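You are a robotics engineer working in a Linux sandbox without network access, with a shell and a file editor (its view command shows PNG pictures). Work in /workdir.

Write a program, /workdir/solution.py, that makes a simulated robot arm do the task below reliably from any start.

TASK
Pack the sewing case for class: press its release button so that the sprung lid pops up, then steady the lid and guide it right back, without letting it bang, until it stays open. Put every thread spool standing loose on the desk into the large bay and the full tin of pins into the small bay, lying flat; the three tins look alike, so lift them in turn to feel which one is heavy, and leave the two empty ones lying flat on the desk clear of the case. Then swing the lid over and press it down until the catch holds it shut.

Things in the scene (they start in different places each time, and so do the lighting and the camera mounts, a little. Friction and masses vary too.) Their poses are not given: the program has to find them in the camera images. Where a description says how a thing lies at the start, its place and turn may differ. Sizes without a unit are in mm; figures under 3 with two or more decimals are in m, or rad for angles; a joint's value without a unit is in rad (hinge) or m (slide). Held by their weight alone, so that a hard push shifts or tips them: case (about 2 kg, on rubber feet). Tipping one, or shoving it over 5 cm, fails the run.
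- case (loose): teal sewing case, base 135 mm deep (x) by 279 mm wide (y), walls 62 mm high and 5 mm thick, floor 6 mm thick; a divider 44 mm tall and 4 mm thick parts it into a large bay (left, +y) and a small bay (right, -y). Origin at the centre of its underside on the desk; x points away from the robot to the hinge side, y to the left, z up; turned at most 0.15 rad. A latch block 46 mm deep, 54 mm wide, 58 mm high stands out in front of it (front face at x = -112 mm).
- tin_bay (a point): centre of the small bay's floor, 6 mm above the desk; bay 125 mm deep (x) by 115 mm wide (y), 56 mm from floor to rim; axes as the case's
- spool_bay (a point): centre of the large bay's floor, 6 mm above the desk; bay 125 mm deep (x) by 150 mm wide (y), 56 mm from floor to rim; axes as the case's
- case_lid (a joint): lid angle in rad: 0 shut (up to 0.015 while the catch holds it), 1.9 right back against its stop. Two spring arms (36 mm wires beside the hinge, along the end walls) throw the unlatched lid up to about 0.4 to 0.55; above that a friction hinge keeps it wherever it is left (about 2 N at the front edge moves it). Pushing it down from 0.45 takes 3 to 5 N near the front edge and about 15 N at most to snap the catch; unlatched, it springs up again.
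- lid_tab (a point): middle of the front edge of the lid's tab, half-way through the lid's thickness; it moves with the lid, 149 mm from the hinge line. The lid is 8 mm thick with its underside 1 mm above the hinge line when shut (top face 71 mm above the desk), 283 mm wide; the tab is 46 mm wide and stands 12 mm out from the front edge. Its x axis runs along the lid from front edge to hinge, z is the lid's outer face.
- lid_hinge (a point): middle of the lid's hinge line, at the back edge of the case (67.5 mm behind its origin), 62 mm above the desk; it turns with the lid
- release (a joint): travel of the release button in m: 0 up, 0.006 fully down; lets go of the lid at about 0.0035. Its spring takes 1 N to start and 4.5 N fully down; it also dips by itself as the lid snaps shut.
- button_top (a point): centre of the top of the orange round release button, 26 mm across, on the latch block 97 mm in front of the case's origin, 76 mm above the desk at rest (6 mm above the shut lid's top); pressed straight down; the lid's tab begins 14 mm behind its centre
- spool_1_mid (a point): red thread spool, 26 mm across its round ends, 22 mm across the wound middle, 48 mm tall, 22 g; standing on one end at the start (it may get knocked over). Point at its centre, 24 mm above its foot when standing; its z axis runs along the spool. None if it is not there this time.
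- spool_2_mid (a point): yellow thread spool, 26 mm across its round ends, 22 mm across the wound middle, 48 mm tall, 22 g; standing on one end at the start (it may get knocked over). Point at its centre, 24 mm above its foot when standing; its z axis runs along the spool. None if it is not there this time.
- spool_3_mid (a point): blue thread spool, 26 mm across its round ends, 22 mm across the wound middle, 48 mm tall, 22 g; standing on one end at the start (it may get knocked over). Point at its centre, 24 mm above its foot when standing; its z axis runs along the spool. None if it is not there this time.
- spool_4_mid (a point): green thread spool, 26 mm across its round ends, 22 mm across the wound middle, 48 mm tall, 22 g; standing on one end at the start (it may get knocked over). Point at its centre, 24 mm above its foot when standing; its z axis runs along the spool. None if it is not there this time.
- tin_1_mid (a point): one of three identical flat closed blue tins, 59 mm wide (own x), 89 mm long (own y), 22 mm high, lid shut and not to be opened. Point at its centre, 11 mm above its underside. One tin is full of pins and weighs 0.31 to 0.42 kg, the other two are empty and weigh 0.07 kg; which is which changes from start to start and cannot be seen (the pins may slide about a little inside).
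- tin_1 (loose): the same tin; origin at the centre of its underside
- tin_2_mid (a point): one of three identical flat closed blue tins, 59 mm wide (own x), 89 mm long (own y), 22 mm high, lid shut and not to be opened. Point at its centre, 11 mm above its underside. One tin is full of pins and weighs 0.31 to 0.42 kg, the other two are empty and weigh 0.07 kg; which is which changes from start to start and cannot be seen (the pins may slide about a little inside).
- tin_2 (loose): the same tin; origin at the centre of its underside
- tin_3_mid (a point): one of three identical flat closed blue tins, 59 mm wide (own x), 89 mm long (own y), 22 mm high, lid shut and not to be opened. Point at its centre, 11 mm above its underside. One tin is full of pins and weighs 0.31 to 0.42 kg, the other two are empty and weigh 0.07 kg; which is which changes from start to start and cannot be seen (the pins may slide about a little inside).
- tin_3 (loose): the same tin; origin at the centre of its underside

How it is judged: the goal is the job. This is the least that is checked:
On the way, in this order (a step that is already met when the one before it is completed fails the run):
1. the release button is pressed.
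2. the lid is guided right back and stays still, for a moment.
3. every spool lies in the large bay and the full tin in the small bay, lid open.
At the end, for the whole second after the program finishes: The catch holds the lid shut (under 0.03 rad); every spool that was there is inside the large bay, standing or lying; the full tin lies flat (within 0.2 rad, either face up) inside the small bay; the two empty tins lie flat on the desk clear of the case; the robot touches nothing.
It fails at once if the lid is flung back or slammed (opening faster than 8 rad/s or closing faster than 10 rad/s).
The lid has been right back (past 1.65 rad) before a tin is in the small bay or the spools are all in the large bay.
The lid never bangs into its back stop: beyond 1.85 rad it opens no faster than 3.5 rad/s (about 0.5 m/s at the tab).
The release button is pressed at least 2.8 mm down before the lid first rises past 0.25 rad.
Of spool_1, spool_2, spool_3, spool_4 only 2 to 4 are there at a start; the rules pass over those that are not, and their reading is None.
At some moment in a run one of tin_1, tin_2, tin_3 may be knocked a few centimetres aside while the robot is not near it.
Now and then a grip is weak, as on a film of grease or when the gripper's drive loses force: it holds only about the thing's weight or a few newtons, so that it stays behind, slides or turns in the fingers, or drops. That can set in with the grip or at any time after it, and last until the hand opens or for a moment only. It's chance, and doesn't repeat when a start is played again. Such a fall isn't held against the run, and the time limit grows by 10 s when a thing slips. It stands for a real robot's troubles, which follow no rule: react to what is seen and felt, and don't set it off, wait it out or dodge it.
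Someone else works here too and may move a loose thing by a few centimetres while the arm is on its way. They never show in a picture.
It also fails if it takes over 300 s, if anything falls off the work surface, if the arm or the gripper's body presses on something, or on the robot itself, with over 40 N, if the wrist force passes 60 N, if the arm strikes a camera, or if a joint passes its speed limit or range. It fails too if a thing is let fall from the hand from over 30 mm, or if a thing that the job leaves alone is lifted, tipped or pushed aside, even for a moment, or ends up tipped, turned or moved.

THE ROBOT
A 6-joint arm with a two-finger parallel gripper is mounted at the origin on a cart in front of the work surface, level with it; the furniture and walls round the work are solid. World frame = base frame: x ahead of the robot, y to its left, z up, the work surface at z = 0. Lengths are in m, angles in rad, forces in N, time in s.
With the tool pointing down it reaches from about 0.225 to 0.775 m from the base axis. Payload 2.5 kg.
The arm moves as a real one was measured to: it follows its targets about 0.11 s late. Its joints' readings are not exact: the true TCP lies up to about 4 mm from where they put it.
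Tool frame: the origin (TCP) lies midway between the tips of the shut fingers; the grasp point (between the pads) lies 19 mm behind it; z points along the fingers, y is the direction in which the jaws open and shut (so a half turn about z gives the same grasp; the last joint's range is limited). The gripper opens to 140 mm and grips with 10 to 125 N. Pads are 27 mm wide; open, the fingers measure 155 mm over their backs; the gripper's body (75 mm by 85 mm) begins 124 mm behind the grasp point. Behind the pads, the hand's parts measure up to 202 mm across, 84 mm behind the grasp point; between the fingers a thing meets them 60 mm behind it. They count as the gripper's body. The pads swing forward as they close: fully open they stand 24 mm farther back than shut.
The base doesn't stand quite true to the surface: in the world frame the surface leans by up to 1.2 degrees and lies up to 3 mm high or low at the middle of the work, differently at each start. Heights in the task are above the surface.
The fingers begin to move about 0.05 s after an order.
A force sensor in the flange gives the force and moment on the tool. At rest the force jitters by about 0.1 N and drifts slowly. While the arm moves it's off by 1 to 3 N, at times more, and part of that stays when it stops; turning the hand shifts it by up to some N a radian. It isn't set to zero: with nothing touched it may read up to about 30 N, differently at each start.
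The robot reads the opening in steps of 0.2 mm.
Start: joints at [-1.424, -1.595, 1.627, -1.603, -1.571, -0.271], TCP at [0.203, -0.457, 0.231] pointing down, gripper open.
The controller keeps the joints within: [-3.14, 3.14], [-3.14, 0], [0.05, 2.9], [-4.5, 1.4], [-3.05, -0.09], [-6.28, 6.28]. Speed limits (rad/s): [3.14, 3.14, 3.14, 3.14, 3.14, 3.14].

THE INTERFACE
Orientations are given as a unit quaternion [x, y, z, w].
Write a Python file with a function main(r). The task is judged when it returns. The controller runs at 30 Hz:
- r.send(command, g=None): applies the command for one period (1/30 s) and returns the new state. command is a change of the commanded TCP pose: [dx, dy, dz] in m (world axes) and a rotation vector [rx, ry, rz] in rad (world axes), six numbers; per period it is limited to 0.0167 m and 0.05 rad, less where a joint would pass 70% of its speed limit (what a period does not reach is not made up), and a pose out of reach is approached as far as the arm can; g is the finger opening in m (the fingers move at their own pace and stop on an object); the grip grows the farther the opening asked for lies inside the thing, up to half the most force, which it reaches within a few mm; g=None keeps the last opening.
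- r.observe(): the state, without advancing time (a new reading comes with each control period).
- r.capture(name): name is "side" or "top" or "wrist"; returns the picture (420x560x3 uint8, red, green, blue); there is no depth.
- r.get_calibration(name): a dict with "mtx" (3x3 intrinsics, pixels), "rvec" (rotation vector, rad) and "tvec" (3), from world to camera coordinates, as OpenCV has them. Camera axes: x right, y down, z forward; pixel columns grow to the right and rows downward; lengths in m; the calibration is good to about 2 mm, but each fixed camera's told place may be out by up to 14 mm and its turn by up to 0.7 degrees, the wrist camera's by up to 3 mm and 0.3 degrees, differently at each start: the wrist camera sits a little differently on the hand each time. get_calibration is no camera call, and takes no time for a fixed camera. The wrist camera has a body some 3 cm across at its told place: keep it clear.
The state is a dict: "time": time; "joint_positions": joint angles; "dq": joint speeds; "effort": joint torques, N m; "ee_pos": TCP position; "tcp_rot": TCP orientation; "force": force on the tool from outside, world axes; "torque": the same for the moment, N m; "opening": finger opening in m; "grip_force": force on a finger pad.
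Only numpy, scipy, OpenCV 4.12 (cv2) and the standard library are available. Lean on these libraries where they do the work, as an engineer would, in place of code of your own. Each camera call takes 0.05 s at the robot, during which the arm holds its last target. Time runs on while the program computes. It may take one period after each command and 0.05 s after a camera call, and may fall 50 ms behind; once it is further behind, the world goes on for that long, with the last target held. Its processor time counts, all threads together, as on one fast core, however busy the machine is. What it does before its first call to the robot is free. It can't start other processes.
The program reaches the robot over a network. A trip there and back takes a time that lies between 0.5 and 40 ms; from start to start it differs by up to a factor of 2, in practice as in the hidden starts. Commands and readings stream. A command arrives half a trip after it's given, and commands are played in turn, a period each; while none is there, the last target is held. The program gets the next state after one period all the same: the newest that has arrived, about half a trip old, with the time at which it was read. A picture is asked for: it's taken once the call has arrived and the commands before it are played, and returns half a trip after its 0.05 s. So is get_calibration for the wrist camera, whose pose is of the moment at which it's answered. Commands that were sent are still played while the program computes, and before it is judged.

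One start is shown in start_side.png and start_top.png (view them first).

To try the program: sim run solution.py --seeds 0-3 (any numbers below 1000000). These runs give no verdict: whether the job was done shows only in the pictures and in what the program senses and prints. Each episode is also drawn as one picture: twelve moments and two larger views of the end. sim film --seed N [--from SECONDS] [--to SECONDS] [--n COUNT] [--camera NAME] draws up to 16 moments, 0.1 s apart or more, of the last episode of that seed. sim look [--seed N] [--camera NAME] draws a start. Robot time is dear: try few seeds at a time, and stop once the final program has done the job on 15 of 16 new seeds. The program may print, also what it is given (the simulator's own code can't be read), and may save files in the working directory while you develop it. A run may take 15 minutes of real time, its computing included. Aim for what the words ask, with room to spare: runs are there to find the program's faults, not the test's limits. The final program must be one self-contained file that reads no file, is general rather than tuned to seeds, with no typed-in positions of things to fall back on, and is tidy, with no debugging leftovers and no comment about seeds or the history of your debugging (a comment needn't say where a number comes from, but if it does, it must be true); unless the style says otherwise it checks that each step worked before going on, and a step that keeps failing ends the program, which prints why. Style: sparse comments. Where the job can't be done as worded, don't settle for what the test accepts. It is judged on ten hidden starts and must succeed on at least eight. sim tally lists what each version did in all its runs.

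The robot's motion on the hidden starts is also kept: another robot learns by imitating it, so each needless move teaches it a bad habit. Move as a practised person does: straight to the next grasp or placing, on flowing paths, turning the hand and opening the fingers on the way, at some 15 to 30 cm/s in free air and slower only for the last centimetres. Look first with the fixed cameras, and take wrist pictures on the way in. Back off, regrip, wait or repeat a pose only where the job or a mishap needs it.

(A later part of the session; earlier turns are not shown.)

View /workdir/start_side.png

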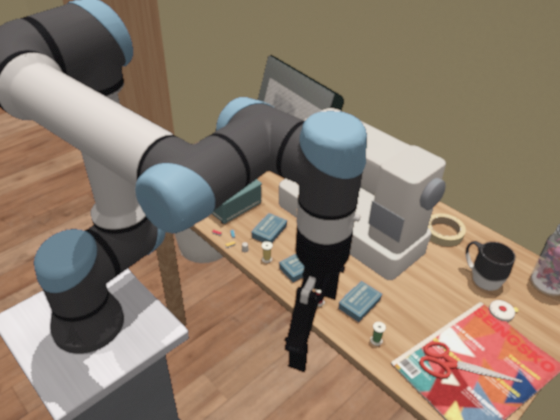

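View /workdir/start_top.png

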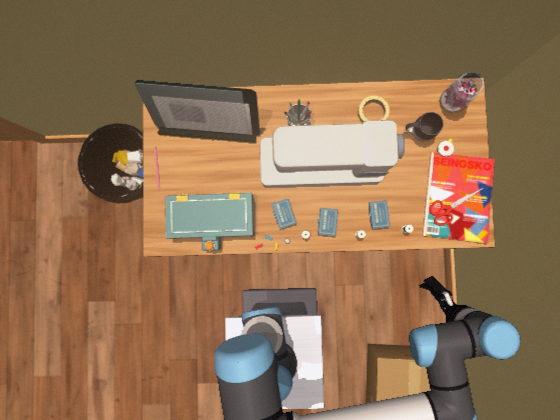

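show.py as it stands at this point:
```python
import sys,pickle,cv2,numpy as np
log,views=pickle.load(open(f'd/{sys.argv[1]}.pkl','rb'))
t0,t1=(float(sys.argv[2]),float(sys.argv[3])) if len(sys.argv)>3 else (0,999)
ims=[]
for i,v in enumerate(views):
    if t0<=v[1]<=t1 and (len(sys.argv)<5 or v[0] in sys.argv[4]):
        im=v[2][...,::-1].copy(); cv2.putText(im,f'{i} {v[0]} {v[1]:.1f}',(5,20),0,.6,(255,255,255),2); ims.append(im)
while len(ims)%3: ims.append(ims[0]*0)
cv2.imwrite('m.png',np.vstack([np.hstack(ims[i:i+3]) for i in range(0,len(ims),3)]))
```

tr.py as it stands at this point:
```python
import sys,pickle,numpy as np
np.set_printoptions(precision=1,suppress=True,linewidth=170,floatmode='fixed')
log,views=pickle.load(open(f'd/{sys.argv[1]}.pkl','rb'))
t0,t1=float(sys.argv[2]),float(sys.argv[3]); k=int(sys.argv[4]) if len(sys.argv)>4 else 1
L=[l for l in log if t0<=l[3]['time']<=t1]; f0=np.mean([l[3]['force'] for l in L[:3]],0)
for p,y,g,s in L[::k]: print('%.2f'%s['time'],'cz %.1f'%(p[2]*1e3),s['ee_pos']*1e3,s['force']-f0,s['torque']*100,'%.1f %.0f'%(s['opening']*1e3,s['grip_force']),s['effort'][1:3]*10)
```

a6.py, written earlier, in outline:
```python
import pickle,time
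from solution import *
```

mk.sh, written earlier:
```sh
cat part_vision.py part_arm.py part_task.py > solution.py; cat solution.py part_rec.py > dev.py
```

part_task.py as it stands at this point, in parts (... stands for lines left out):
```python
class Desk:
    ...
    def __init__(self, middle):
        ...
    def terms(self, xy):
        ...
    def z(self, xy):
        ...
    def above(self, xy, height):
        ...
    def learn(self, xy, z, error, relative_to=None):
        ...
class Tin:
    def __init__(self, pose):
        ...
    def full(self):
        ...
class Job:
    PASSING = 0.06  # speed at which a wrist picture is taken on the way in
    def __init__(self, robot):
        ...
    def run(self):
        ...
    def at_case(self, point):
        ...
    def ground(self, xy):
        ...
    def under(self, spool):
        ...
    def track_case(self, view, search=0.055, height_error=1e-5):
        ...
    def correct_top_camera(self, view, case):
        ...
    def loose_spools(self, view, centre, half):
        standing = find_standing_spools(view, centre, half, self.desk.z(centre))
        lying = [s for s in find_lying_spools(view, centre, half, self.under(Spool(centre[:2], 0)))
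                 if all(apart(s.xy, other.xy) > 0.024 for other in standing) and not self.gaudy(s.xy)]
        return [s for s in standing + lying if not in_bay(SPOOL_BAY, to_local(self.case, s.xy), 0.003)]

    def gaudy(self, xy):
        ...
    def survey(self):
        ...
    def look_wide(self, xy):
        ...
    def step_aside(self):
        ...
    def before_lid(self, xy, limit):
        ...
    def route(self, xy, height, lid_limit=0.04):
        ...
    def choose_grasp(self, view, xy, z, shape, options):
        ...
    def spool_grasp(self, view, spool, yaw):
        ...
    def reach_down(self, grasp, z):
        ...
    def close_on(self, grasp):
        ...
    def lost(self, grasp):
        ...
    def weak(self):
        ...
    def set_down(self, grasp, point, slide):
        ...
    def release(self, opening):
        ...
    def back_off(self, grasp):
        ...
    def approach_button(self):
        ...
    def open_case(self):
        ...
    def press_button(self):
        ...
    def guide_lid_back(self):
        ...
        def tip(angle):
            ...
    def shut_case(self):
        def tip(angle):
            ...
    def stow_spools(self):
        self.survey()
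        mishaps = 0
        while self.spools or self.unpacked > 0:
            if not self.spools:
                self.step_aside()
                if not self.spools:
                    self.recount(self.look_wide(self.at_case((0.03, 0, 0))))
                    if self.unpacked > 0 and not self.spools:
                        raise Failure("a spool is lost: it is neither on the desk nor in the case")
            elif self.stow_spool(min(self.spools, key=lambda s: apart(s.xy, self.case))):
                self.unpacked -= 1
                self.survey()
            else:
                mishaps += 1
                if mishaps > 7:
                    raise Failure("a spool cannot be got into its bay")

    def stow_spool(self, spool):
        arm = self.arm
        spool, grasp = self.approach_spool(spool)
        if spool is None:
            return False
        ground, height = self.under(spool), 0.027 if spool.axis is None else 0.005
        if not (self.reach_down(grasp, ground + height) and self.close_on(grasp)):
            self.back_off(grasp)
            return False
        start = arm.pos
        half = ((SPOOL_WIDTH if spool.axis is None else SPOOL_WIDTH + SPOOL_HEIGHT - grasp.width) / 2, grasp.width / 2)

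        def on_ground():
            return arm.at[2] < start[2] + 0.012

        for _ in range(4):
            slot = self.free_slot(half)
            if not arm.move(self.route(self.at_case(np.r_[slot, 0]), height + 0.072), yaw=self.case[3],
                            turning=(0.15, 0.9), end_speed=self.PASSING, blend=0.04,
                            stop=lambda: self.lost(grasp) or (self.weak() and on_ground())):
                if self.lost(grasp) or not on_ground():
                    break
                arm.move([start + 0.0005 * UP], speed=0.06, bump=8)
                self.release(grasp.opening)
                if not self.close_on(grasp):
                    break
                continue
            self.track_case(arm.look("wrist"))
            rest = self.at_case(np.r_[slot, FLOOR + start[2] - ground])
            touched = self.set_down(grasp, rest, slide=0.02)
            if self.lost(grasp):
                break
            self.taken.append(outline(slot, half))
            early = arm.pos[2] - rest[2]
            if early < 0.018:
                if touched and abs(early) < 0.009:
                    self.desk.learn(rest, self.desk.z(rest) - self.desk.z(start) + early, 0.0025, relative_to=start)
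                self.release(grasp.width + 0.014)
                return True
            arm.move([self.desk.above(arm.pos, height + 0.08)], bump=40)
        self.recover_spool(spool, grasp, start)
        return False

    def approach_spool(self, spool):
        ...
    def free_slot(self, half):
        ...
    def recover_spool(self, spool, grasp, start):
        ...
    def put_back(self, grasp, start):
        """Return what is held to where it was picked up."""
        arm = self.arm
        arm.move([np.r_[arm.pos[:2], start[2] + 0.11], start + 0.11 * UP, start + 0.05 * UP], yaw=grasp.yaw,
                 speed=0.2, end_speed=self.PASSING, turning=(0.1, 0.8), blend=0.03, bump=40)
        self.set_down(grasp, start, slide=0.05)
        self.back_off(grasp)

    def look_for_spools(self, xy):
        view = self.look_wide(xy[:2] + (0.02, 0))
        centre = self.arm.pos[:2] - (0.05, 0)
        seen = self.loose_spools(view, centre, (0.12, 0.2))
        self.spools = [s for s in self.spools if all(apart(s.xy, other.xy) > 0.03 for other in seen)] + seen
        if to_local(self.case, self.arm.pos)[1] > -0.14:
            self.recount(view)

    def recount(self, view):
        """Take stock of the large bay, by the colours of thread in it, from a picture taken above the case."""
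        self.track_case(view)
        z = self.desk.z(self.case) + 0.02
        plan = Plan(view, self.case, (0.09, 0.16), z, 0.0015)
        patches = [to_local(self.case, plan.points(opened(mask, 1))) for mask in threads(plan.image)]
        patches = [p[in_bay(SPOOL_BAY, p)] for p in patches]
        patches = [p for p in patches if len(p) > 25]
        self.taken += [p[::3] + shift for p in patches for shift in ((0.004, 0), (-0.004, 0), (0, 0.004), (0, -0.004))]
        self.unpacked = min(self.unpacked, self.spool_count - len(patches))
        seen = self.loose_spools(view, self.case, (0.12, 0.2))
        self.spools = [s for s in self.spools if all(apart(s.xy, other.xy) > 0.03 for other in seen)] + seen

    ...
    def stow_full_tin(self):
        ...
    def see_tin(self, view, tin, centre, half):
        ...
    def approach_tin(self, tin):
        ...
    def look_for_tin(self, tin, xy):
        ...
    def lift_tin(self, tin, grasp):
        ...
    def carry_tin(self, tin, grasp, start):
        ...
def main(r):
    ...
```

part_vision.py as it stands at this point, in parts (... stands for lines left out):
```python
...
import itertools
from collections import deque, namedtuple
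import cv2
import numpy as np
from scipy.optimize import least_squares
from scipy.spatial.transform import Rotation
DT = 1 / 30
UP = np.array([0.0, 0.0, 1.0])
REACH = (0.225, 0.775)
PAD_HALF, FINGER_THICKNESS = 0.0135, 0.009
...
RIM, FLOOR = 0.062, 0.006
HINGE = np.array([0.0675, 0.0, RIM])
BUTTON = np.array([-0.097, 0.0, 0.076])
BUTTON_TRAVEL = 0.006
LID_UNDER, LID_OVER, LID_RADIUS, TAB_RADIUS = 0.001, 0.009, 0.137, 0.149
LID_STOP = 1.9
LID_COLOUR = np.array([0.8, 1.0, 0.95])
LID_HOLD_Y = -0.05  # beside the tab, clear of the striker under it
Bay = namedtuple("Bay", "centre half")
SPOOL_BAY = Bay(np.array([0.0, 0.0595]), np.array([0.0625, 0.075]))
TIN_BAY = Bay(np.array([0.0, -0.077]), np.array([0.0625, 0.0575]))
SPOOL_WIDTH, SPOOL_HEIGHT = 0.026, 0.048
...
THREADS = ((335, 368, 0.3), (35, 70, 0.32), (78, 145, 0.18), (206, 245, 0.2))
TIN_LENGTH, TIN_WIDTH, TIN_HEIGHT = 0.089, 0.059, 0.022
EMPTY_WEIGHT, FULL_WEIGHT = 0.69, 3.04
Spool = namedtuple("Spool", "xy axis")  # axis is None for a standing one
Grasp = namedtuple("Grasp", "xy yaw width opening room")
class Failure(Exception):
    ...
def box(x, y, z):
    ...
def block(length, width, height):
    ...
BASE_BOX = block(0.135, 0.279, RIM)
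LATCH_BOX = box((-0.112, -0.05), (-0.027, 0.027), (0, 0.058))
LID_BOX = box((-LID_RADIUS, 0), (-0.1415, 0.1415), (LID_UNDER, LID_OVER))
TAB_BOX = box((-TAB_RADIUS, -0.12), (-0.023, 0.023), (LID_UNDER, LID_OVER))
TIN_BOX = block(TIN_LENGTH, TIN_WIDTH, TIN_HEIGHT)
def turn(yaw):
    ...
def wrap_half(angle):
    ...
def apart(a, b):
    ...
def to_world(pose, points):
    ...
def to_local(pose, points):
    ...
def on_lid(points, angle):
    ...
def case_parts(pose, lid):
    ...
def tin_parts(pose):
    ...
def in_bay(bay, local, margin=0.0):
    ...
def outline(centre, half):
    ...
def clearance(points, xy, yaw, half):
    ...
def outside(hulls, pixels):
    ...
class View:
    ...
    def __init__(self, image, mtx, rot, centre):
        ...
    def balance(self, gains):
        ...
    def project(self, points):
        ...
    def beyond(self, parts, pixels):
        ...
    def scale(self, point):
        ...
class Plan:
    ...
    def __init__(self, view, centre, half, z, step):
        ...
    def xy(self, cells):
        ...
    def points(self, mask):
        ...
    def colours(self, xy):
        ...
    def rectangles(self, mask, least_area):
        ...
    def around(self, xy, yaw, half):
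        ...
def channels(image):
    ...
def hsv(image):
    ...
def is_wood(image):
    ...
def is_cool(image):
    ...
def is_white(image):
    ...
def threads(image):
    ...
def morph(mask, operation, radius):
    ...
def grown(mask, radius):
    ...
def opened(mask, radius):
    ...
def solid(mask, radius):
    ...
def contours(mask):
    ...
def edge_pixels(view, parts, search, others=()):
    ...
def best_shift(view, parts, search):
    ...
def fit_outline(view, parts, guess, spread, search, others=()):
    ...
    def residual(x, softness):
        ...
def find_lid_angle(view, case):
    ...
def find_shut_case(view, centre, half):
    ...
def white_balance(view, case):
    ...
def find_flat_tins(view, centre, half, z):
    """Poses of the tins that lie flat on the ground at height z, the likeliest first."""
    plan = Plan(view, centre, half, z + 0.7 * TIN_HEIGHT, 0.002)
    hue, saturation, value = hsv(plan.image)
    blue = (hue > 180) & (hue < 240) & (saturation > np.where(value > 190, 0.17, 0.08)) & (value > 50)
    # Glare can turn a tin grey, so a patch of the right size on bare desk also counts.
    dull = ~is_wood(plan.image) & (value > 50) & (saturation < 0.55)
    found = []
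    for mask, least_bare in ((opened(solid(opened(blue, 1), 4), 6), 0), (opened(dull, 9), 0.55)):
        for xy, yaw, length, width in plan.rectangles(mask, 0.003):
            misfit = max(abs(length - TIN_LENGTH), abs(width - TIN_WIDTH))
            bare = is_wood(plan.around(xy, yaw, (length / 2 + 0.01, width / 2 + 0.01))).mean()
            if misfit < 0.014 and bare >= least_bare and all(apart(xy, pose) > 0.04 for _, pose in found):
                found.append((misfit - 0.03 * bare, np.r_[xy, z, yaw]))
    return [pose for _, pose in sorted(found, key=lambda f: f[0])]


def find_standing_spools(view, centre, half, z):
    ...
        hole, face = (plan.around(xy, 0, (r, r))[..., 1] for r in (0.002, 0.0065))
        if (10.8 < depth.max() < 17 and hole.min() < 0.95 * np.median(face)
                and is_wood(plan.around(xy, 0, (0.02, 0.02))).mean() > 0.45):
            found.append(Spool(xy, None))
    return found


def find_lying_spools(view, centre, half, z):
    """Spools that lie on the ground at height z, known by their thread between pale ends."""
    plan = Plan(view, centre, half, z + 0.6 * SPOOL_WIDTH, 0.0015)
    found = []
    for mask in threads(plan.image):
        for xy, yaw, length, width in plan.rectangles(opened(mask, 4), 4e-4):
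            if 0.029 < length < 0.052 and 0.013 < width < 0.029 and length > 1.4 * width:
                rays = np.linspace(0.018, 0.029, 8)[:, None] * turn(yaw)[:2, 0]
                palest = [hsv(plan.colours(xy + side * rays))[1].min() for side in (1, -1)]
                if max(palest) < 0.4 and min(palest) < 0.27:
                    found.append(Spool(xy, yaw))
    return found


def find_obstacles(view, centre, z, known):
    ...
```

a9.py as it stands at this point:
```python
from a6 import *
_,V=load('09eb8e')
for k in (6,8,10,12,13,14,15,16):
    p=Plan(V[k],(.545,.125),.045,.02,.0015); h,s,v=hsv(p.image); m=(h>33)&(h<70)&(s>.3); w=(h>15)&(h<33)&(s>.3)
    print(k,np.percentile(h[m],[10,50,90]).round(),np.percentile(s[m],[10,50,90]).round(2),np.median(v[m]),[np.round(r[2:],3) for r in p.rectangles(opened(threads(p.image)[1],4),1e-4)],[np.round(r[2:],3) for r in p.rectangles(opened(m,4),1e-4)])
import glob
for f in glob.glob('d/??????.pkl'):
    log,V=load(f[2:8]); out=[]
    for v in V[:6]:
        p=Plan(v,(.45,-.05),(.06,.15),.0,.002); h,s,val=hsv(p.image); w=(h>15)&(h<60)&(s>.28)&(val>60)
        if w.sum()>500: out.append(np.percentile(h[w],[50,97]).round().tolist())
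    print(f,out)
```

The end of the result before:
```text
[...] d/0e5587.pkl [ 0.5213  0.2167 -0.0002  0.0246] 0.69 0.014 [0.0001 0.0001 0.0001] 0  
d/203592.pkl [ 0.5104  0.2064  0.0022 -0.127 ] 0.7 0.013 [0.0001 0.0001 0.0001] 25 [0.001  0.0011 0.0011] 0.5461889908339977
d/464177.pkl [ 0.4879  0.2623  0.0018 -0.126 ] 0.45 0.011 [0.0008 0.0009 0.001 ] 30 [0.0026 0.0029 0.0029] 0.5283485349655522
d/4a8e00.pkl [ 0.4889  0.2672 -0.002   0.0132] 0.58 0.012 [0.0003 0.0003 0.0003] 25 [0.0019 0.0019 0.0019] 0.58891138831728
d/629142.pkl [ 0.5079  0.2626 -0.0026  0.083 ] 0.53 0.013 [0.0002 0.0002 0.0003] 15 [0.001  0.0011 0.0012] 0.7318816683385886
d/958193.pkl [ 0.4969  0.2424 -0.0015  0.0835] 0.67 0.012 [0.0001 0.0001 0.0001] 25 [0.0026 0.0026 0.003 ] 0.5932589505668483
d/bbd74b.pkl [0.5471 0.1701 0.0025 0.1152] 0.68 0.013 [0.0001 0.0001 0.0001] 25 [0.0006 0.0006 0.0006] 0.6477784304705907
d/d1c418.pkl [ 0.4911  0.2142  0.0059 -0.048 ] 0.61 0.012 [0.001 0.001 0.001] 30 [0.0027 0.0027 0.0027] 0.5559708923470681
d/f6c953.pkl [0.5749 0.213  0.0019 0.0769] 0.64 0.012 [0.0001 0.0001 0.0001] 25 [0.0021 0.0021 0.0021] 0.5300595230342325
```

```bash
cd /workdir; sed -i 's/if len(p) > 25\]/if 25 < len(p) < 700]/' part_task.py; sh mk.sh; sed 's/^DROPS = \[\]/DROPS = [("sy",-0.14,6),("ty",-0.26,6),("ty",-0.16,6)]/' dev.py > inj.py; sim run inj.py --seeds 0,3
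```

```text
seed 0: ran (26.98 s)
  peaks (forces smoothed over 0.04 s; joint_speed as a share of its limit): {'wrist_N': 23.24, 'joint_speed': 0.58}
  printed:
    key 7854f0
      3.3 case moved 8.8
    top shift [-0.0077 -0.0027  0.    ] 0.6388704820713322
      lid 1.8902564102564103 [ 0.5566  0.2112  0.006  -0.1445] [ 0.0037 -0.0008  0.0114]
      11.7 INJECT ('sy', -0.14, 6)
      12.2-13.0 look_wide -> 
      13.0-13.0 recount -> None
      12.0-13.0 recover_spool -> None
      7.0-13.0 stow_spool -> False
      21.8 set_down early 0.9 True
      22.0 survey 1 []
      24.1 survey 1 []
      22.0-24.2 step_aside -> None
      24.2-25.7 look_wide -> 
      25.7-25.7 recount -> None
    Stopped: a spool is lost: it is neither on the desk nor in the case
    grip fell at [10.3]
seed 3: ran (46.03 s, 0.07 s of it while the program computed)
  peaks (forces smoothed over 0.04 s; joint_speed as a share of its limit): {'wrist_N': 21.43, 'joint_speed': 0.58}; upsets: ['case was moved 25 mm at 2.3 s', 'tin_3 knocked at 36.8 s']
  printed:
    key d73697
      3.1 case moved 33.1
    top shift [0.0009 0.0095 0.    ] 0.6668666406037806
      lid 1.8902564102564103 [ 0.5198  0.216  -0.0003  0.0257] [-0.0003  0.0001 -0.0009]
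      12.6 INJECT ('sy', -0.14, 6)
      13.1-14.0 look_wide -> 
      14.0-14.0 recount -> None
      13.0-14.0 recover_spool -> None
      7.1-14.0 stow_spool -> False
      15.4 Grasp(xy=array([0.5151, 0.1633]), yaw=np.float64(1.3940385901355725), width=0.026, opening=0.052, room=0.009)
      19.5 set_down early 2.3 True
      28.9 set_down early 4.7 True
    tin weighs 2.7 N 2.580936492915087 3.0424237211931118
      34.1 INJECT ('ty', -0.26, 6)
      34.6-35.5 look_wide -> 
      38.6 INJECT ('ty', -0.16, 6)
      39.0-40.0 look_wide -> 
      lid 0.0 [ 0.5213  0.2168 -0.0003  0.0239] [-0.0023  0.0065  0.0067]
    The case is packed and shut.
    grip fell at [32.2]
seed 0 drawn, picture: /workdir/pics/film_16_0.png
seed 3 drawn, picture: /workdir/pics/film_16_3.png
2 run
```

```bash
cd /workdir; python3 show.py 7854f0 12 27; cp m.png m2.png; python3 show.py d73697 30 46 wrist; python3 tr.py 7854f0 10.0 10.8; python3 tr.py d73697 31.4 33.6
```

View /workdir/m2.png

View /workdir/m.png

```text
10.02 cz 37.0 [ 422.2 -185.8   31.1] [-0.5 -0.7  0.1] [ 48.2 -46.1   8.8] 20.0 61 [-252.6 -235.2]
10.05 cz 41.0 [ 422.1 -185.7   32.3] [ 0.0  0.3 -0.0] [ 51.2 -48.1   9.5] 20.0 61 [-258.5 -241.3]
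10.08 cz 45.9 [ 422.0 -185.6   34.3] [ 0.5  0.4 -0.0] [ 53.2 -48.6   9.9] 20.0 61 [-259.9 -244.3]
10.12 cz 51.6 [ 422.0 -185.6   37.1] [ 1.5 -0.5 -1.1] [ 52.6 -51.4  10.4] 20.0 61 [-259.0 -247.1]
10.15 cz 58.2 [ 422.0 -185.6   40.8] [ 0.7  0.0 -0.4] [ 48.9 -48.5   8.7] 20.0 61 [-256.7 -249.8]
10.18 cz 65.8 [ 422.0 -185.6   45.4] [ 0.1 -0.0 -0.4] [ 50.6 -47.1  10.1] 20.0 62 [-253.5 -253.1]
10.22 cz 73.8 [ 422.0 -185.6   50.9] [-0.3 -0.7 -0.6] [ 47.7 -50.5   9.6] 20.0 61 [-248.8 -255.9]
10.25 cz 81.0 [ 422.1 -185.7   57.2] [-0.9 -0.6 -0.0] [ 48.5 -46.8   9.2] 20.7 46 [-237.1 -251.8]
10.28 cz 87.4 [ 422.1 -185.7   64.2] [ 0.1 -0.8  0.4] [ 50.8 -50.3   8.3] 22.9 14 [-211.0 -231.1]
10.32 cz 93.1 [ 422.3 -185.8   71.4] [ 0.1 -1.4  1.1] [ 50.3 -48.1   9.0] 24.1 4 [-188.5 -210.1]
10.35 cz 98.4 [ 422.5 -185.8   78.3] [ 0.1 -2.0  1.0] [ 45.5 -47.3   9.3] 20.0 61 [-179.1 -200.1]
10.38 cz 103.1 [ 422.7 -185.5   84.8] [-0.1 -1.1  0.8] [ 43.8 -47.7   9.0] 19.8 61 [-177.9 -198.4]
10.42 cz 107.4 [ 422.9 -184.8   90.8] [-0.0 -1.1  2.1] [ 41.7 -46.1   9.8] 19.8 61 [-176.8 -197.5]
10.45 cz 111.0 [ 423.3 -183.7   96.2] [-0.1 -0.2  0.9] [ 44.6 -46.2   9.2] 19.8 61 [-178.4 -199.1]
10.48 cz 114.2 [ 423.9 -182.1  101.1] [ 0.2 -1.1  1.8] [ 43.2 -44.6   8.9] 19.8 61 [-177.4 -198.6]
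10.52 cz 116.9 [ 424.6 -180.1  105.5] [ 0.0 -1.6  1.1] [ 41.4 -46.4   7.4] 19.8 61 [-178.8 -200.4]
10.55 cz 119.0 [ 425.5 -177.5  109.3] [ 0.4 -1.2  2.1] [ 41.5 -45.9   8.6] 19.8 61 [-177.1 -199.9]
10.58 cz 120.6 [ 426.6 -174.5  112.7] [ 0.0 -1.5  1.9] [ 41.3 -47.7   8.8] 19.8 61 [-176.9 -200.4]
10.62 cz 121.7 [ 427.9 -170.9  115.5] [ 0.0 -1.9  1.7] [ 41.4 -45.9   9.5] 19.8 61 [-175.3 -200.2]
10.65 cz 122.2 [ 429.4 -166.8  117.8] [ 0.5 -1.9  2.2] [ 41.3 -46.4   8.5] 19.8 61 [-174.4 -200.8]
10.68 cz 122.4 [ 431.0 -162.3  119.5] [ 0.9 -1.4  2.5] [ 42.4 -47.7  10.0] 19.8 61 [-172.8 -201.7]
10.72 cz 122.5 [ 432.8 -157.2  120.8] [-0.1 -2.0  3.3] [ 38.9 -44.2   8.6] 19.8 61 [-174.2 -205.6]
10.75 cz 122.6 [ 434.9 -151.6  121.6] [-0.6 -2.6  2.0] [ 38.0 -43.3   9.0] 19.8 61 [-178.3 -213.8]
10.78 cz 122.7 [ 437.1 -145.4  122.0] [-0.8 -2.4  1.5] [ 37.3 -45.1   8.7] 19.8 61 [-182.2 -222.5]
31.42 cz 15.6 [494.4 -24.1  30.0] [-0.3 -0.4  0.5] [-2.8 -9.8  0.5] 85.0 0 [-265.8 -211.0]
31.45 cz 13.0 [494.4 -24.1  25.3] [ 0.4 -0.0  0.3] [-1.8 -9.8 -0.8] 85.0 0 [-282.3 -219.6]
31.48 cz 11.0 [494.3 -24.1  21.0] [-0.1  0.4 -0.7] [-1.4 -9.1 -0.4] 85.0 0 [-295.2 -225.1]
31.52 cz 9.0 [494.2 -24.1  17.4] [-0.3  0.6 -0.5] [ -2.2 -10.1   0.7] 85.0 0 [-297.2 -223.3]
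31.55 cz 7.0 [494.1 -24.1  14.5] [-0.2  0.4 -0.1] [-2.6 -8.7 -2.0] 85.0 0 [-288.1 -214.0]
31.58 cz 5.0 [494.2 -24.1  12.0] [-0.4 -0.7  1.1] [-2.8 -8.4  0.1] 85.0 0 [-278.6 -205.2]
31.62 cz 3.1 [494.2 -24.1   9.7] [-0.2 -0.1  0.4] [ -2.2 -10.4  -1.4] 85.0 0 [-272.9 -199.4]
31.65 cz 1.9 [494.3 -24.1   7.6] [-0.7 -0.1  0.7] [ -1.9 -10.2   0.4] 85.0 0 [-272.9 -197.6]
31.68 cz 1.3 [494.3 -24.1   5.7] [-0.0  0.6  0.3] [-3.8 -9.9 -0.9] 85.0 0 [-284.9 -204.2]
31.72 cz 1.3 [494.2 -24.1   4.1] [ 0.1 -0.5  0.8] [ -1.2 -10.7  -0.5] 85.0 0 [-289.2 -207.1]
31.75 cz 1.3 [494.3 -24.1   2.9] [ 0.1 -0.7 -0.1] [-4.0 -9.8  0.5] 84.1 0 [-296.8 -209.5]
31.78 cz 1.3 [494.2 -24.1   2.1] [-0.4 -0.4  0.0] [ -3.9 -10.1   1.2] 77.0 0 [-290.9 -205.9]
31.82 cz 1.3 [494.2 -24.1   1.6] [-0.5 -0.3  0.5] [ -3.1 -10.4   0.5] 68.9 0 [-282.4 -199.5]
31.85 cz 1.3 [494.2 -24.1   1.4] [-0.4  0.2  0.8] [-5.9 -7.9  0.5] 60.7 0 [-276.5 -195.2]
31.88 cz 1.3 [494.7 -24.2   1.8] [1.4 0.2 5.0] [  0.3 -42.0  -0.6] 56.0 63 [-117.9 -111.6]
31.92 cz 1.3 [494.8 -24.2   1.9] [-1.8  0.1 11.3] [29.0 54.1  2.0] 56.0 64 [-228.4 -161.6]
31.95 cz 1.3 [494.8 -24.2   1.9] [-2.0  0.3 11.1] [33.4 62.5  2.1] 56.0 64 [-222.5 -160.1]
31.98 cz 1.9 [494.8 -24.2   1.9] [-2.1  0.3 10.8] [32.5 61.8  0.0] 56.0 64 [-224.4 -161.1]
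32.02 cz 3.0 [494.8 -24.2   1.9] [-0.3 -0.0  5.9] [10.3 -4.7  1.9] 56.0 63 [-246.4 -172.0]
32.05 cz 5.1 [494.6 -24.2   2.0] [ 0.5  0.2 -2.4] [ -3.3 -23.1   0.3] 56.0 63 [-293.8 -202.8]
32.08 cz 8.0 [494.4 -24.1   2.4] [-0.2  0.2 -2.3] [  8.3 -23.0  -2.4] 56.0 62 [-309.9 -218.3]
32.12 cz 11.3 [494.1 -24.0   3.5] [-0.5 -0.3 -3.6] [-5.7 -5.7 -0.5] 56.0 61 [-327.3 -234.4]
32.15 cz 14.5 [493.9 -24.0   5.2] [-1.0 -0.2 -2.4] [-19.0  -1.5  -1.2] 58.0 20 [-315.0 -228.1]
32.18 cz 17.4 [494.0 -24.0   7.7] [-1.1 -0.1 -1.0] [-19.0  -5.8  -2.4] 58.7 6 [-292.4 -212.5]
32.22 cz 17.4 [494.1 -24.1  10.5] [-1.0 -0.5  0.3] [-5.5 -9.5  1.0] 58.9 3 [-267.2 -195.3]
32.25 cz 16.8 [494.3 -24.1  13.3] [-0.6 -0.3  0.6] [-1.4 -9.9 -0.3] 58.9 2 [-216.2 -160.5]
32.28 cz 15.8 [494.6 -24.2  15.2] [-0.8  0.2  1.2] [ 0.7 -9.5 -0.2] 58.9 2 [-206.9 -154.1]
32.32 cz 14.2 [494.6 -24.2  16.1] [-0.7 -0.4  0.9] [  1.7 -10.1   0.2] 58.9 2 [-217.6 -163.0]
32.35 cz 12.6 [494.7 -24.2  16.1] [-0.9 -0.5  1.2] [ -1.7 -11.3  -0.5] 58.9 2 [-224.9 -168.5]
32.38 cz 11.0 [494.6 -24.2  15.4] [-0.8 -0.4  1.1] [-1.8 -9.0  0.5] 58.9 2 [-237.4 -177.1]
32.42 cz 9.4 [494.6 -24.2  14.3] [-0.5 -0.0  1.8] [-0.2 -9.7 -0.8] 58.9 2 [-248.6 -184.7]
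32.45 cz 7.7 [494.5 -24.2  12.9] [-0.4 -0.5  0.8] [-2.5 -9.9 -0.3] 58.9 2 [-256.0 -189.0]
32.48 cz 6.1 [494.5 -24.1  11.4] [-0.8 -0.8  0.4] [-2.1 -9.1 -1.2] 58.9 2 [-260.3 -191.0]
32.52 cz 4.5 [494.4 -24.1   9.8] [-0.6 -0.3  0.6] [ 0.3 -9.4  0.7] 58.9 2 [-263.0 -191.9]
32.55 cz 2.9 [494.4 -24.1   8.2] [-0.7 -0.4  0.2] [  1.0 -10.6   0.7] 58.9 2 [-264.8 -192.7]
32.58 cz 1.9 [494.3 -24.1   6.6] [ 0.1 -0.5  0.3] [  2.8 -11.9  -1.1] 58.9 2 [-267.9 -193.5]
32.62 cz 1.3 [494.4 -24.1   5.1] [-0.2 -0.7  0.7] [  2.8 -12.1  -0.3] 58.9 2 [-277.9 -196.7]
32.65 cz 1.3 [494.3 -24.1   3.7] [-0.5 -0.1  0.8] [ 4.7 -8.8 -0.5] 58.9 2 [-284.4 -202.3]
32.68 cz 1.3 [494.3 -24.1   2.7] [0.1 0.0 1.0] [  3.2 -10.7  -2.0] 59.2 0 [-291.7 -206.3]
32.72 cz 1.3 [494.2 -24.1   2.0] [-0.1  0.1  0.9] [ -1.9 -10.8  -1.3] 66.8 0 [-287.6 -203.4]
32.75 cz 1.3 [494.2 -24.1   1.6] [-0.3  0.5  1.3] [-1.1 -7.4 -1.8] 75.1 0 [-280.6 -198.0]
32.78 cz 1.3 [494.2 -24.1   1.4] [-0.3 -0.1  1.4] [-2.3 -9.0 -1.6] 83.0 0 [-275.5 -194.2]
32.82 cz 1.3 [494.3 -24.1   1.3] [0.0 0.0 1.0] [ -2.0 -10.3  -0.8] 84.8 0 [-272.4 -192.2]
32.85 cz 1.3 [494.3 -24.1   1.3] [-0.3 -0.2  0.9] [-2.1 -9.9  1.7] 85.0 0 [-271.1 -191.6]
32.88 cz 1.3 [494.3 -24.1   1.3] [ 0.1 -0.1  0.9] [-1.2 -9.9 -1.3] 84.1 0 [-269.9 -190.8]
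32.92 cz 1.3 [494.3 -24.1   1.3] [ 0.0 -0.0  1.1] [ -1.6 -11.3   0.6] 77.0 0 [-269.9 -190.8]
32.95 cz 1.3 [494.3 -24.1   1.3] [ 0.2 -0.1  1.1] [ -2.7 -10.7  -1.8] 68.9 0 [-269.9 -190.9]
32.98 cz 1.3 [494.3 -24.1   1.3] [0.0 0.0 0.8] [-0.4 -9.4 -1.2] 60.7 0 [-269.8 -190.9]
33.02 cz 1.3 [494.7 -24.2   1.7] [1.3 0.3 4.4] [ -4.4 -49.8  -0.6] 56.0 63 [-128.8 -117.1]
33.05 cz 1.3 [494.8 -24.2   1.7] [-0.5  0.4  8.8] [25.2  6.3  0.0] 56.2 64 [-239.3 -168.0]
33.08 cz 1.3 [494.8 -24.2   1.7] [-0.8  0.6  8.6] [30.7 11.4 -0.1] 56.2 64 [-236.6 -165.5]
33.12 cz 1.9 [494.8 -24.2   1.7] [-0.7  0.8  8.6] [30.8 10.2  0.5] 56.2 64 [-238.4 -166.3]
33.15 cz 3.0 [494.8 -24.2   1.8] [1.0 0.2 3.8] [ 11.1 -45.4  -2.1] 56.0 63 [-259.5 -176.6]
33.18 cz 5.1 [494.6 -24.1   1.9] [-0.0  0.1 -2.9] [ -3.5 -17.7  -0.2] 56.0 63 [-298.8 -209.0]
33.22 cz 8.0 [494.1 -24.0   2.2] [-0.8  0.5 -4.2] [-1.1 -7.7 -1.8] 56.0 63 [-324.9 -233.6]
33.25 cz 11.3 [493.9 -24.0   3.3] [-0.1  0.4 -3.9] [-1.3 -8.2 -1.5] 56.0 63 [-329.4 -236.6]
33.28 cz 14.5 [493.8 -24.0   5.1] [-0.1  0.0 -4.1] [ -2.1 -11.8  -1.2] 56.0 63 [-320.5 -231.3]
33.32 cz 17.4 [493.9 -24.0   7.6] [-0.1 -1.2 -2.7] [ -2.6 -12.1   0.7] 56.0 63 [-305.4 -222.4]
33.35 cz 19.5 [493.9 -24.0  10.4] [-0.5 -1.6 -2.6] [ -2.9 -11.5  -0.4] 56.0 63 [-287.2 -211.6]
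33.38 cz 20.6 [494.1 -24.0  13.2] [-0.5 -0.4 -3.0] [ -4.0 -13.3  -1.6] 56.0 63 [-265.3 -197.8]
33.42 cz 21.3 [494.2 -24.1  15.8] [ 0.1 -0.9 -1.8] [ -1.8 -12.0   0.1] 56.0 63 [-247.7 -186.4]
33.45 cz 21.3 [494.3 -24.1  17.9] [-0.3 -0.4 -2.1] [ -3.3 -12.3  -0.1] 56.0 63 [-245.2 -185.3]
33.48 cz 21.3 [494.3 -24.1  19.3] [-1.0  0.1 -2.4] [ -0.8 -13.2   0.3] 56.0 63 [-245.1 -186.3]
33.52 cz 21.3 [494.3 -24.1  20.2] [ 0.0 -0.1 -2.5] [ -2.8 -13.5  -1.0] 56.0 63 [-254.9 -193.9]
33.55 cz 21.3 [494.3 -24.1  20.7] [ 0.1 -0.4 -2.6] [ -4.5 -14.4  -1.6] 56.0 63 [-264.8 -201.6]
33.58 cz 21.3 [494.2 -24.1  20.9] [-0.2 -0.1 -3.2] [ -1.5 -11.6  -1.1] 56.0 63 [-271.1 -206.5]
```

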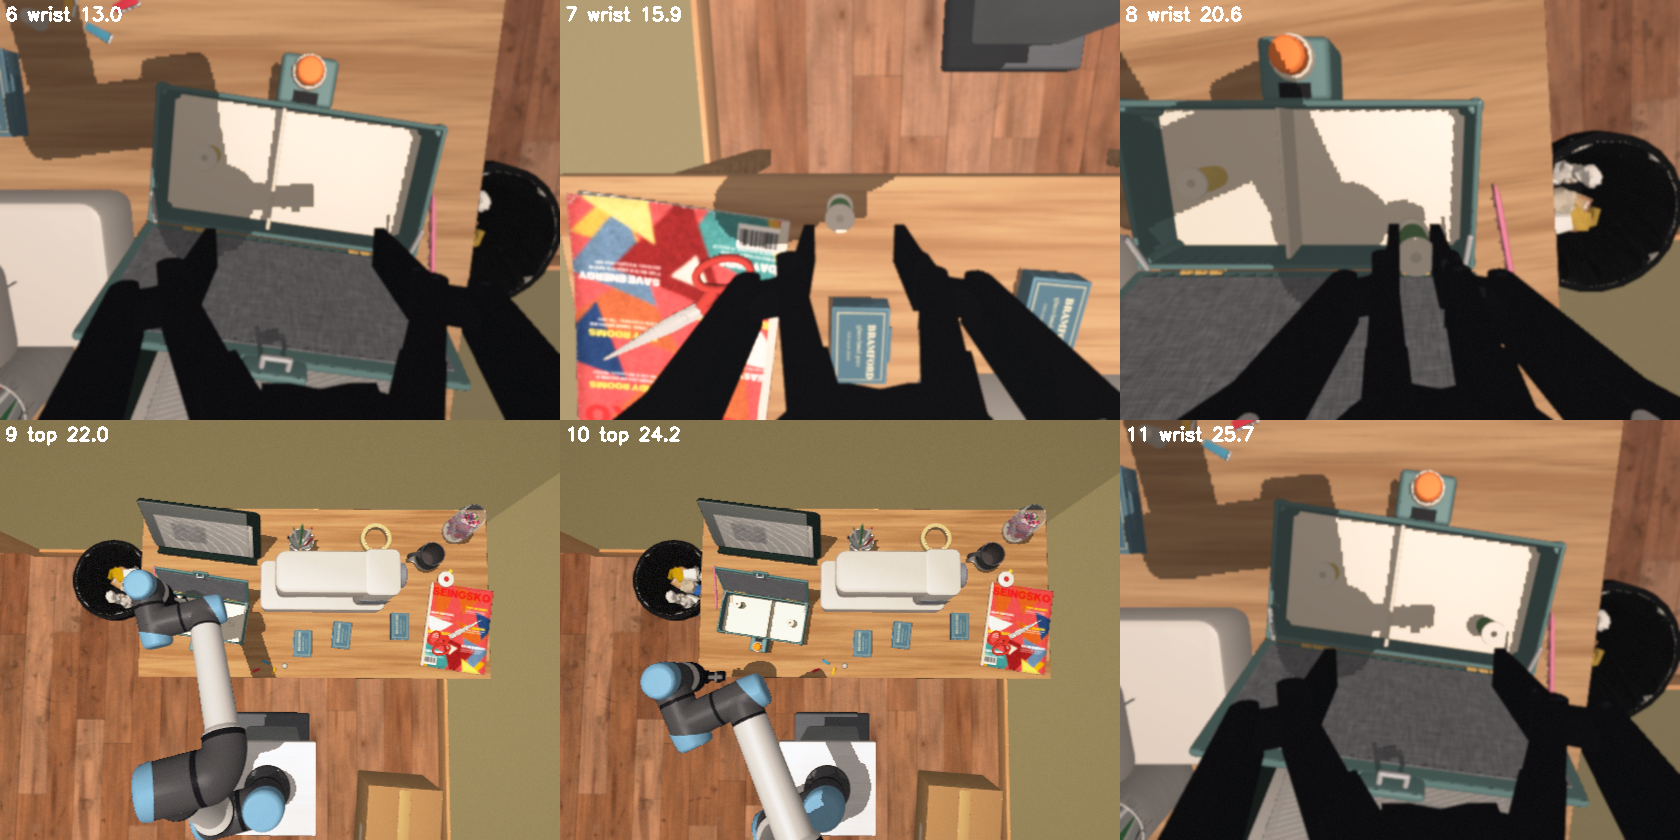

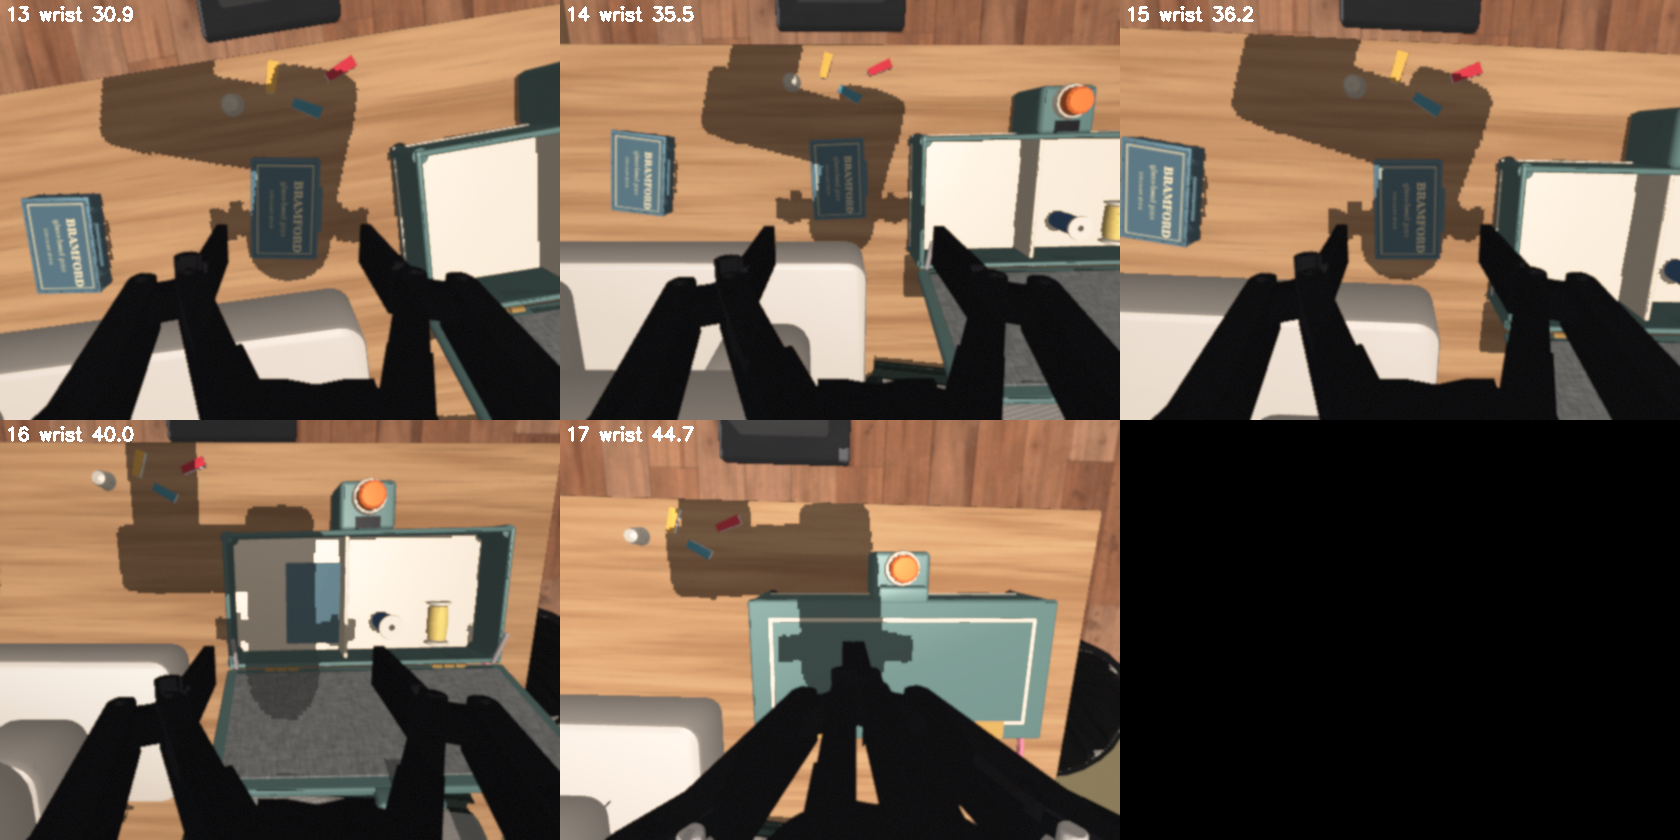

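```bash
cd /workdir; python3 - <<'E'
def rep(a,b,n=1):
    global s
    assert s.count(a)>=1,a
    s=s.replace(a,b)
s=open('part_vision.py').read()
rep("0.17, 0.08)) & (value > 50)","0.17, 0.08)) & (value > 38)")
rep("(value > 50) & (saturation < 0.55)","(value > 42) & (saturation < 0.55)")
rep('''def find_lying_spools''','''def find_spools_in_bay(view, case, bay, z):
    """Spools that stand on a bay's pale floor at height z, known by the strip of thread below their tops."""
    plan = Plan(view, to_world(case, np.r_[bay.centre, 0]), 0.085, z + SPOOL_HEIGHT, 0.001)
    found = []
    for mask in threads(plan.image):
        points = plan.points(opened(mask, 1))
        points = points[in_bay(bay, to_local(case, points))]
        if 40 < len(points) < 900 and points.std(0).max() < 0.013:
            middle = points.mean(0)
            lean = (view.centre[:2] - middle) * 0.93 * SPOOL_HEIGHT / (view.centre[2] - z - SPOOL_HEIGHT)
            towards = lean / np.linalg.norm(lean)
            foot = middle + towards * (np.percentile((points - middle) @ towards, 99) - 0.0095)
            found.append(Spool(foot - lean, None))
    return found


def find_lying_spools''')
open('part_vision.py','w').write(s)
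s=open('part_task.py').read()
rep('''        return [s for s in standing + lying if not in_bay''','''        if view.centre[2] < 0.6 and apart(centre, self.at_case(np.r_[TIN_BAY.centre, 0])) < 0.06 + np.max(half):
            standing += [s for s in find_spools_in_bay(view, self.case, TIN_BAY, self.desk.z(self.case) + FLOOR)
                         if all(apart(s.xy, other.xy) > 0.04 for other in lying)]
        return [s for s in standing + lying if not in_bay''')
rep('''                self.step_aside()
                if not self.spools:
                    self.recount(self.look_wide(self.at_case((0.03, 0, 0))))
                    if self.unpacked > 0 and not self.spools:
                        raise Failure("a spool is lost: it is neither on the desk nor in the case")
''','''                self.find_missing_spool()
''')
rep('''    def stow_spool(self''','''    def find_missing_spool(self):
        # Each bay is looked at from above the other, so that the thread of a standing spool shows.
        for y in (0.07, -0.09):
            self.look_for_spools(self.at_case((0.01, y, 0)))
            if self.spools or self.unpacked <= 0:
                return
        self.step_aside()
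        if not self.spools:
            raise Failure("a spool is lost: it is neither on the desk nor in the case")

    def stow_spool(self''')
a=s.index("    def look_for_spools"); b=s.index("        z = self.desk.z(self.case) + 0.02")
s=s[:a]+'''    def look_for_spools(self, xy):
        view = self.look_wide(xy[:2] + (0.02, 0))
        if to_local(self.case, self.arm.pos)[1] > -0.14:
            self.track_case(view)
            self.recount(view)
        seen = self.loose_spools(view, self.arm.pos[:2] - (0.04, 0), (0.13, 0.24))
        self.spools = [s for s in self.spools if all(apart(s.xy, other.xy) > 0.03 for other in seen)] + seen

    def recount(self, view):
        """Take stock of the large bay by the colours of thread in it."""
'''+s[b:]
rep('''        seen = self.loose_spools(view, self.case, (0.12, 0.2))
        self.spools = [s for s in self.spools if all(apart(s.xy, other.xy) > 0.03 for other in seen)] + seen
''','')
rep("        ground, height = self.under(spool), 0.027 if spool.axis is None else 0.005\n","        ground, height = self.under(spool), (0.027 if spool.axis is None else 0.005)\n")
open('part_task.py','w').write(s)
E
sh mk.sh; cat > a12.py <<'E'
from a6 import *
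import glob
_,V=load('7854f0'); case=np.array([0.5566,0.2112,0.006,-0.1445])
for k in (3,6,8,11): print(k,[to_local(case,s.xy) for s in find_spools_in_bay(V[k],case,TIN_BAY,.012)],[to_local(case,s.xy) for s in find_spools_in_bay(V[k],case,SPOOL_BAY,.012)])
area=(0.5,0),(0.275,0.775)
for f in sorted(glob.glob('d/??????.pkl')):
    log,V=load(f[2:8])
    if len(V)<8: continue
    c=find_shut_case(V[0],*area); c,n=fit_outline(V[1],lambda p:case_parts(p,0),c,(.02,.02,.005,.15),.08)
    print(f,[(k,to_local(c,s.xy).round(3).tolist()) for k,v in enumerate(V) if k>2 and v.centre[2]<.6 for s in find_spools_in_bay(v,c,TIN_BAY,c[2]+.006)])
E
python3 a12.py
```

```text
3 [] []
6 [array([-0.0029, -0.0913])] []
8 [array([-0.0018, -0.0944])] [array([0.0559, 0.0901])]
11 [array([-0.0028, -0.0913])] [array([0.0339, 0.0937])]
d/09eb8e.pkl [(6, [-0.011, -0.087]), (8, [-0.008, -0.086]), (10, [-0.01, -0.091]), (12, [-0.011, -0.094]), (13, [-0.012, -0.09]), (14, [-0.011, -0.093]), (15, [-0.012, -0.09]), (16, [-0.012, -0.093]), (17, [-0.012, -0.09]), (19, [-0.011, -0.093]), (20, [-0.012, -0.09]), (22, [-0.012, -0.093]), (23, [-0.012, -0.09]), (25, [-0.011, -0.093]), (26, [-0.012, -0.09])]
d/203592.pkl [(22, [0.091, -0.116])]
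d/464177.pkl []
d/4a8e00.pkl []
d/629142.pkl [(6, [-0.023, -0.061]), (8, [-0.02, -0.066]), (9, [-0.021, -0.065]), (11, [-0.022, -0.063]), (12, [-0.018, -0.063]), (13, [-0.019, -0.064]), (15, [-0.023, -0.064]), (16, [-0.025, -0.061]), (17, [-0.022, -0.062]), (20, [-0.021, -0.067]), (23, [-0.018, -0.063]), (24, [-0.018, -0.064]), (26, [-0.018, -0.064]), (27, [-0.018, -0.064]), (29, [-0.018, -0.064]), (30, [-0.018, -0.064])]
d/7854f0.pkl [(6, [-0.004, -0.092]), (8, [-0.003, -0.095]), (11, [-0.005, -0.092])]
d/958193.pkl []
d/bbd74b.pkl []
d/d1c418.pkl []
d/d73697.pkl [(6, [-0.006, -0.046]), (7, [-0.007, -0.051])]
d/f6c953.pkl []
```

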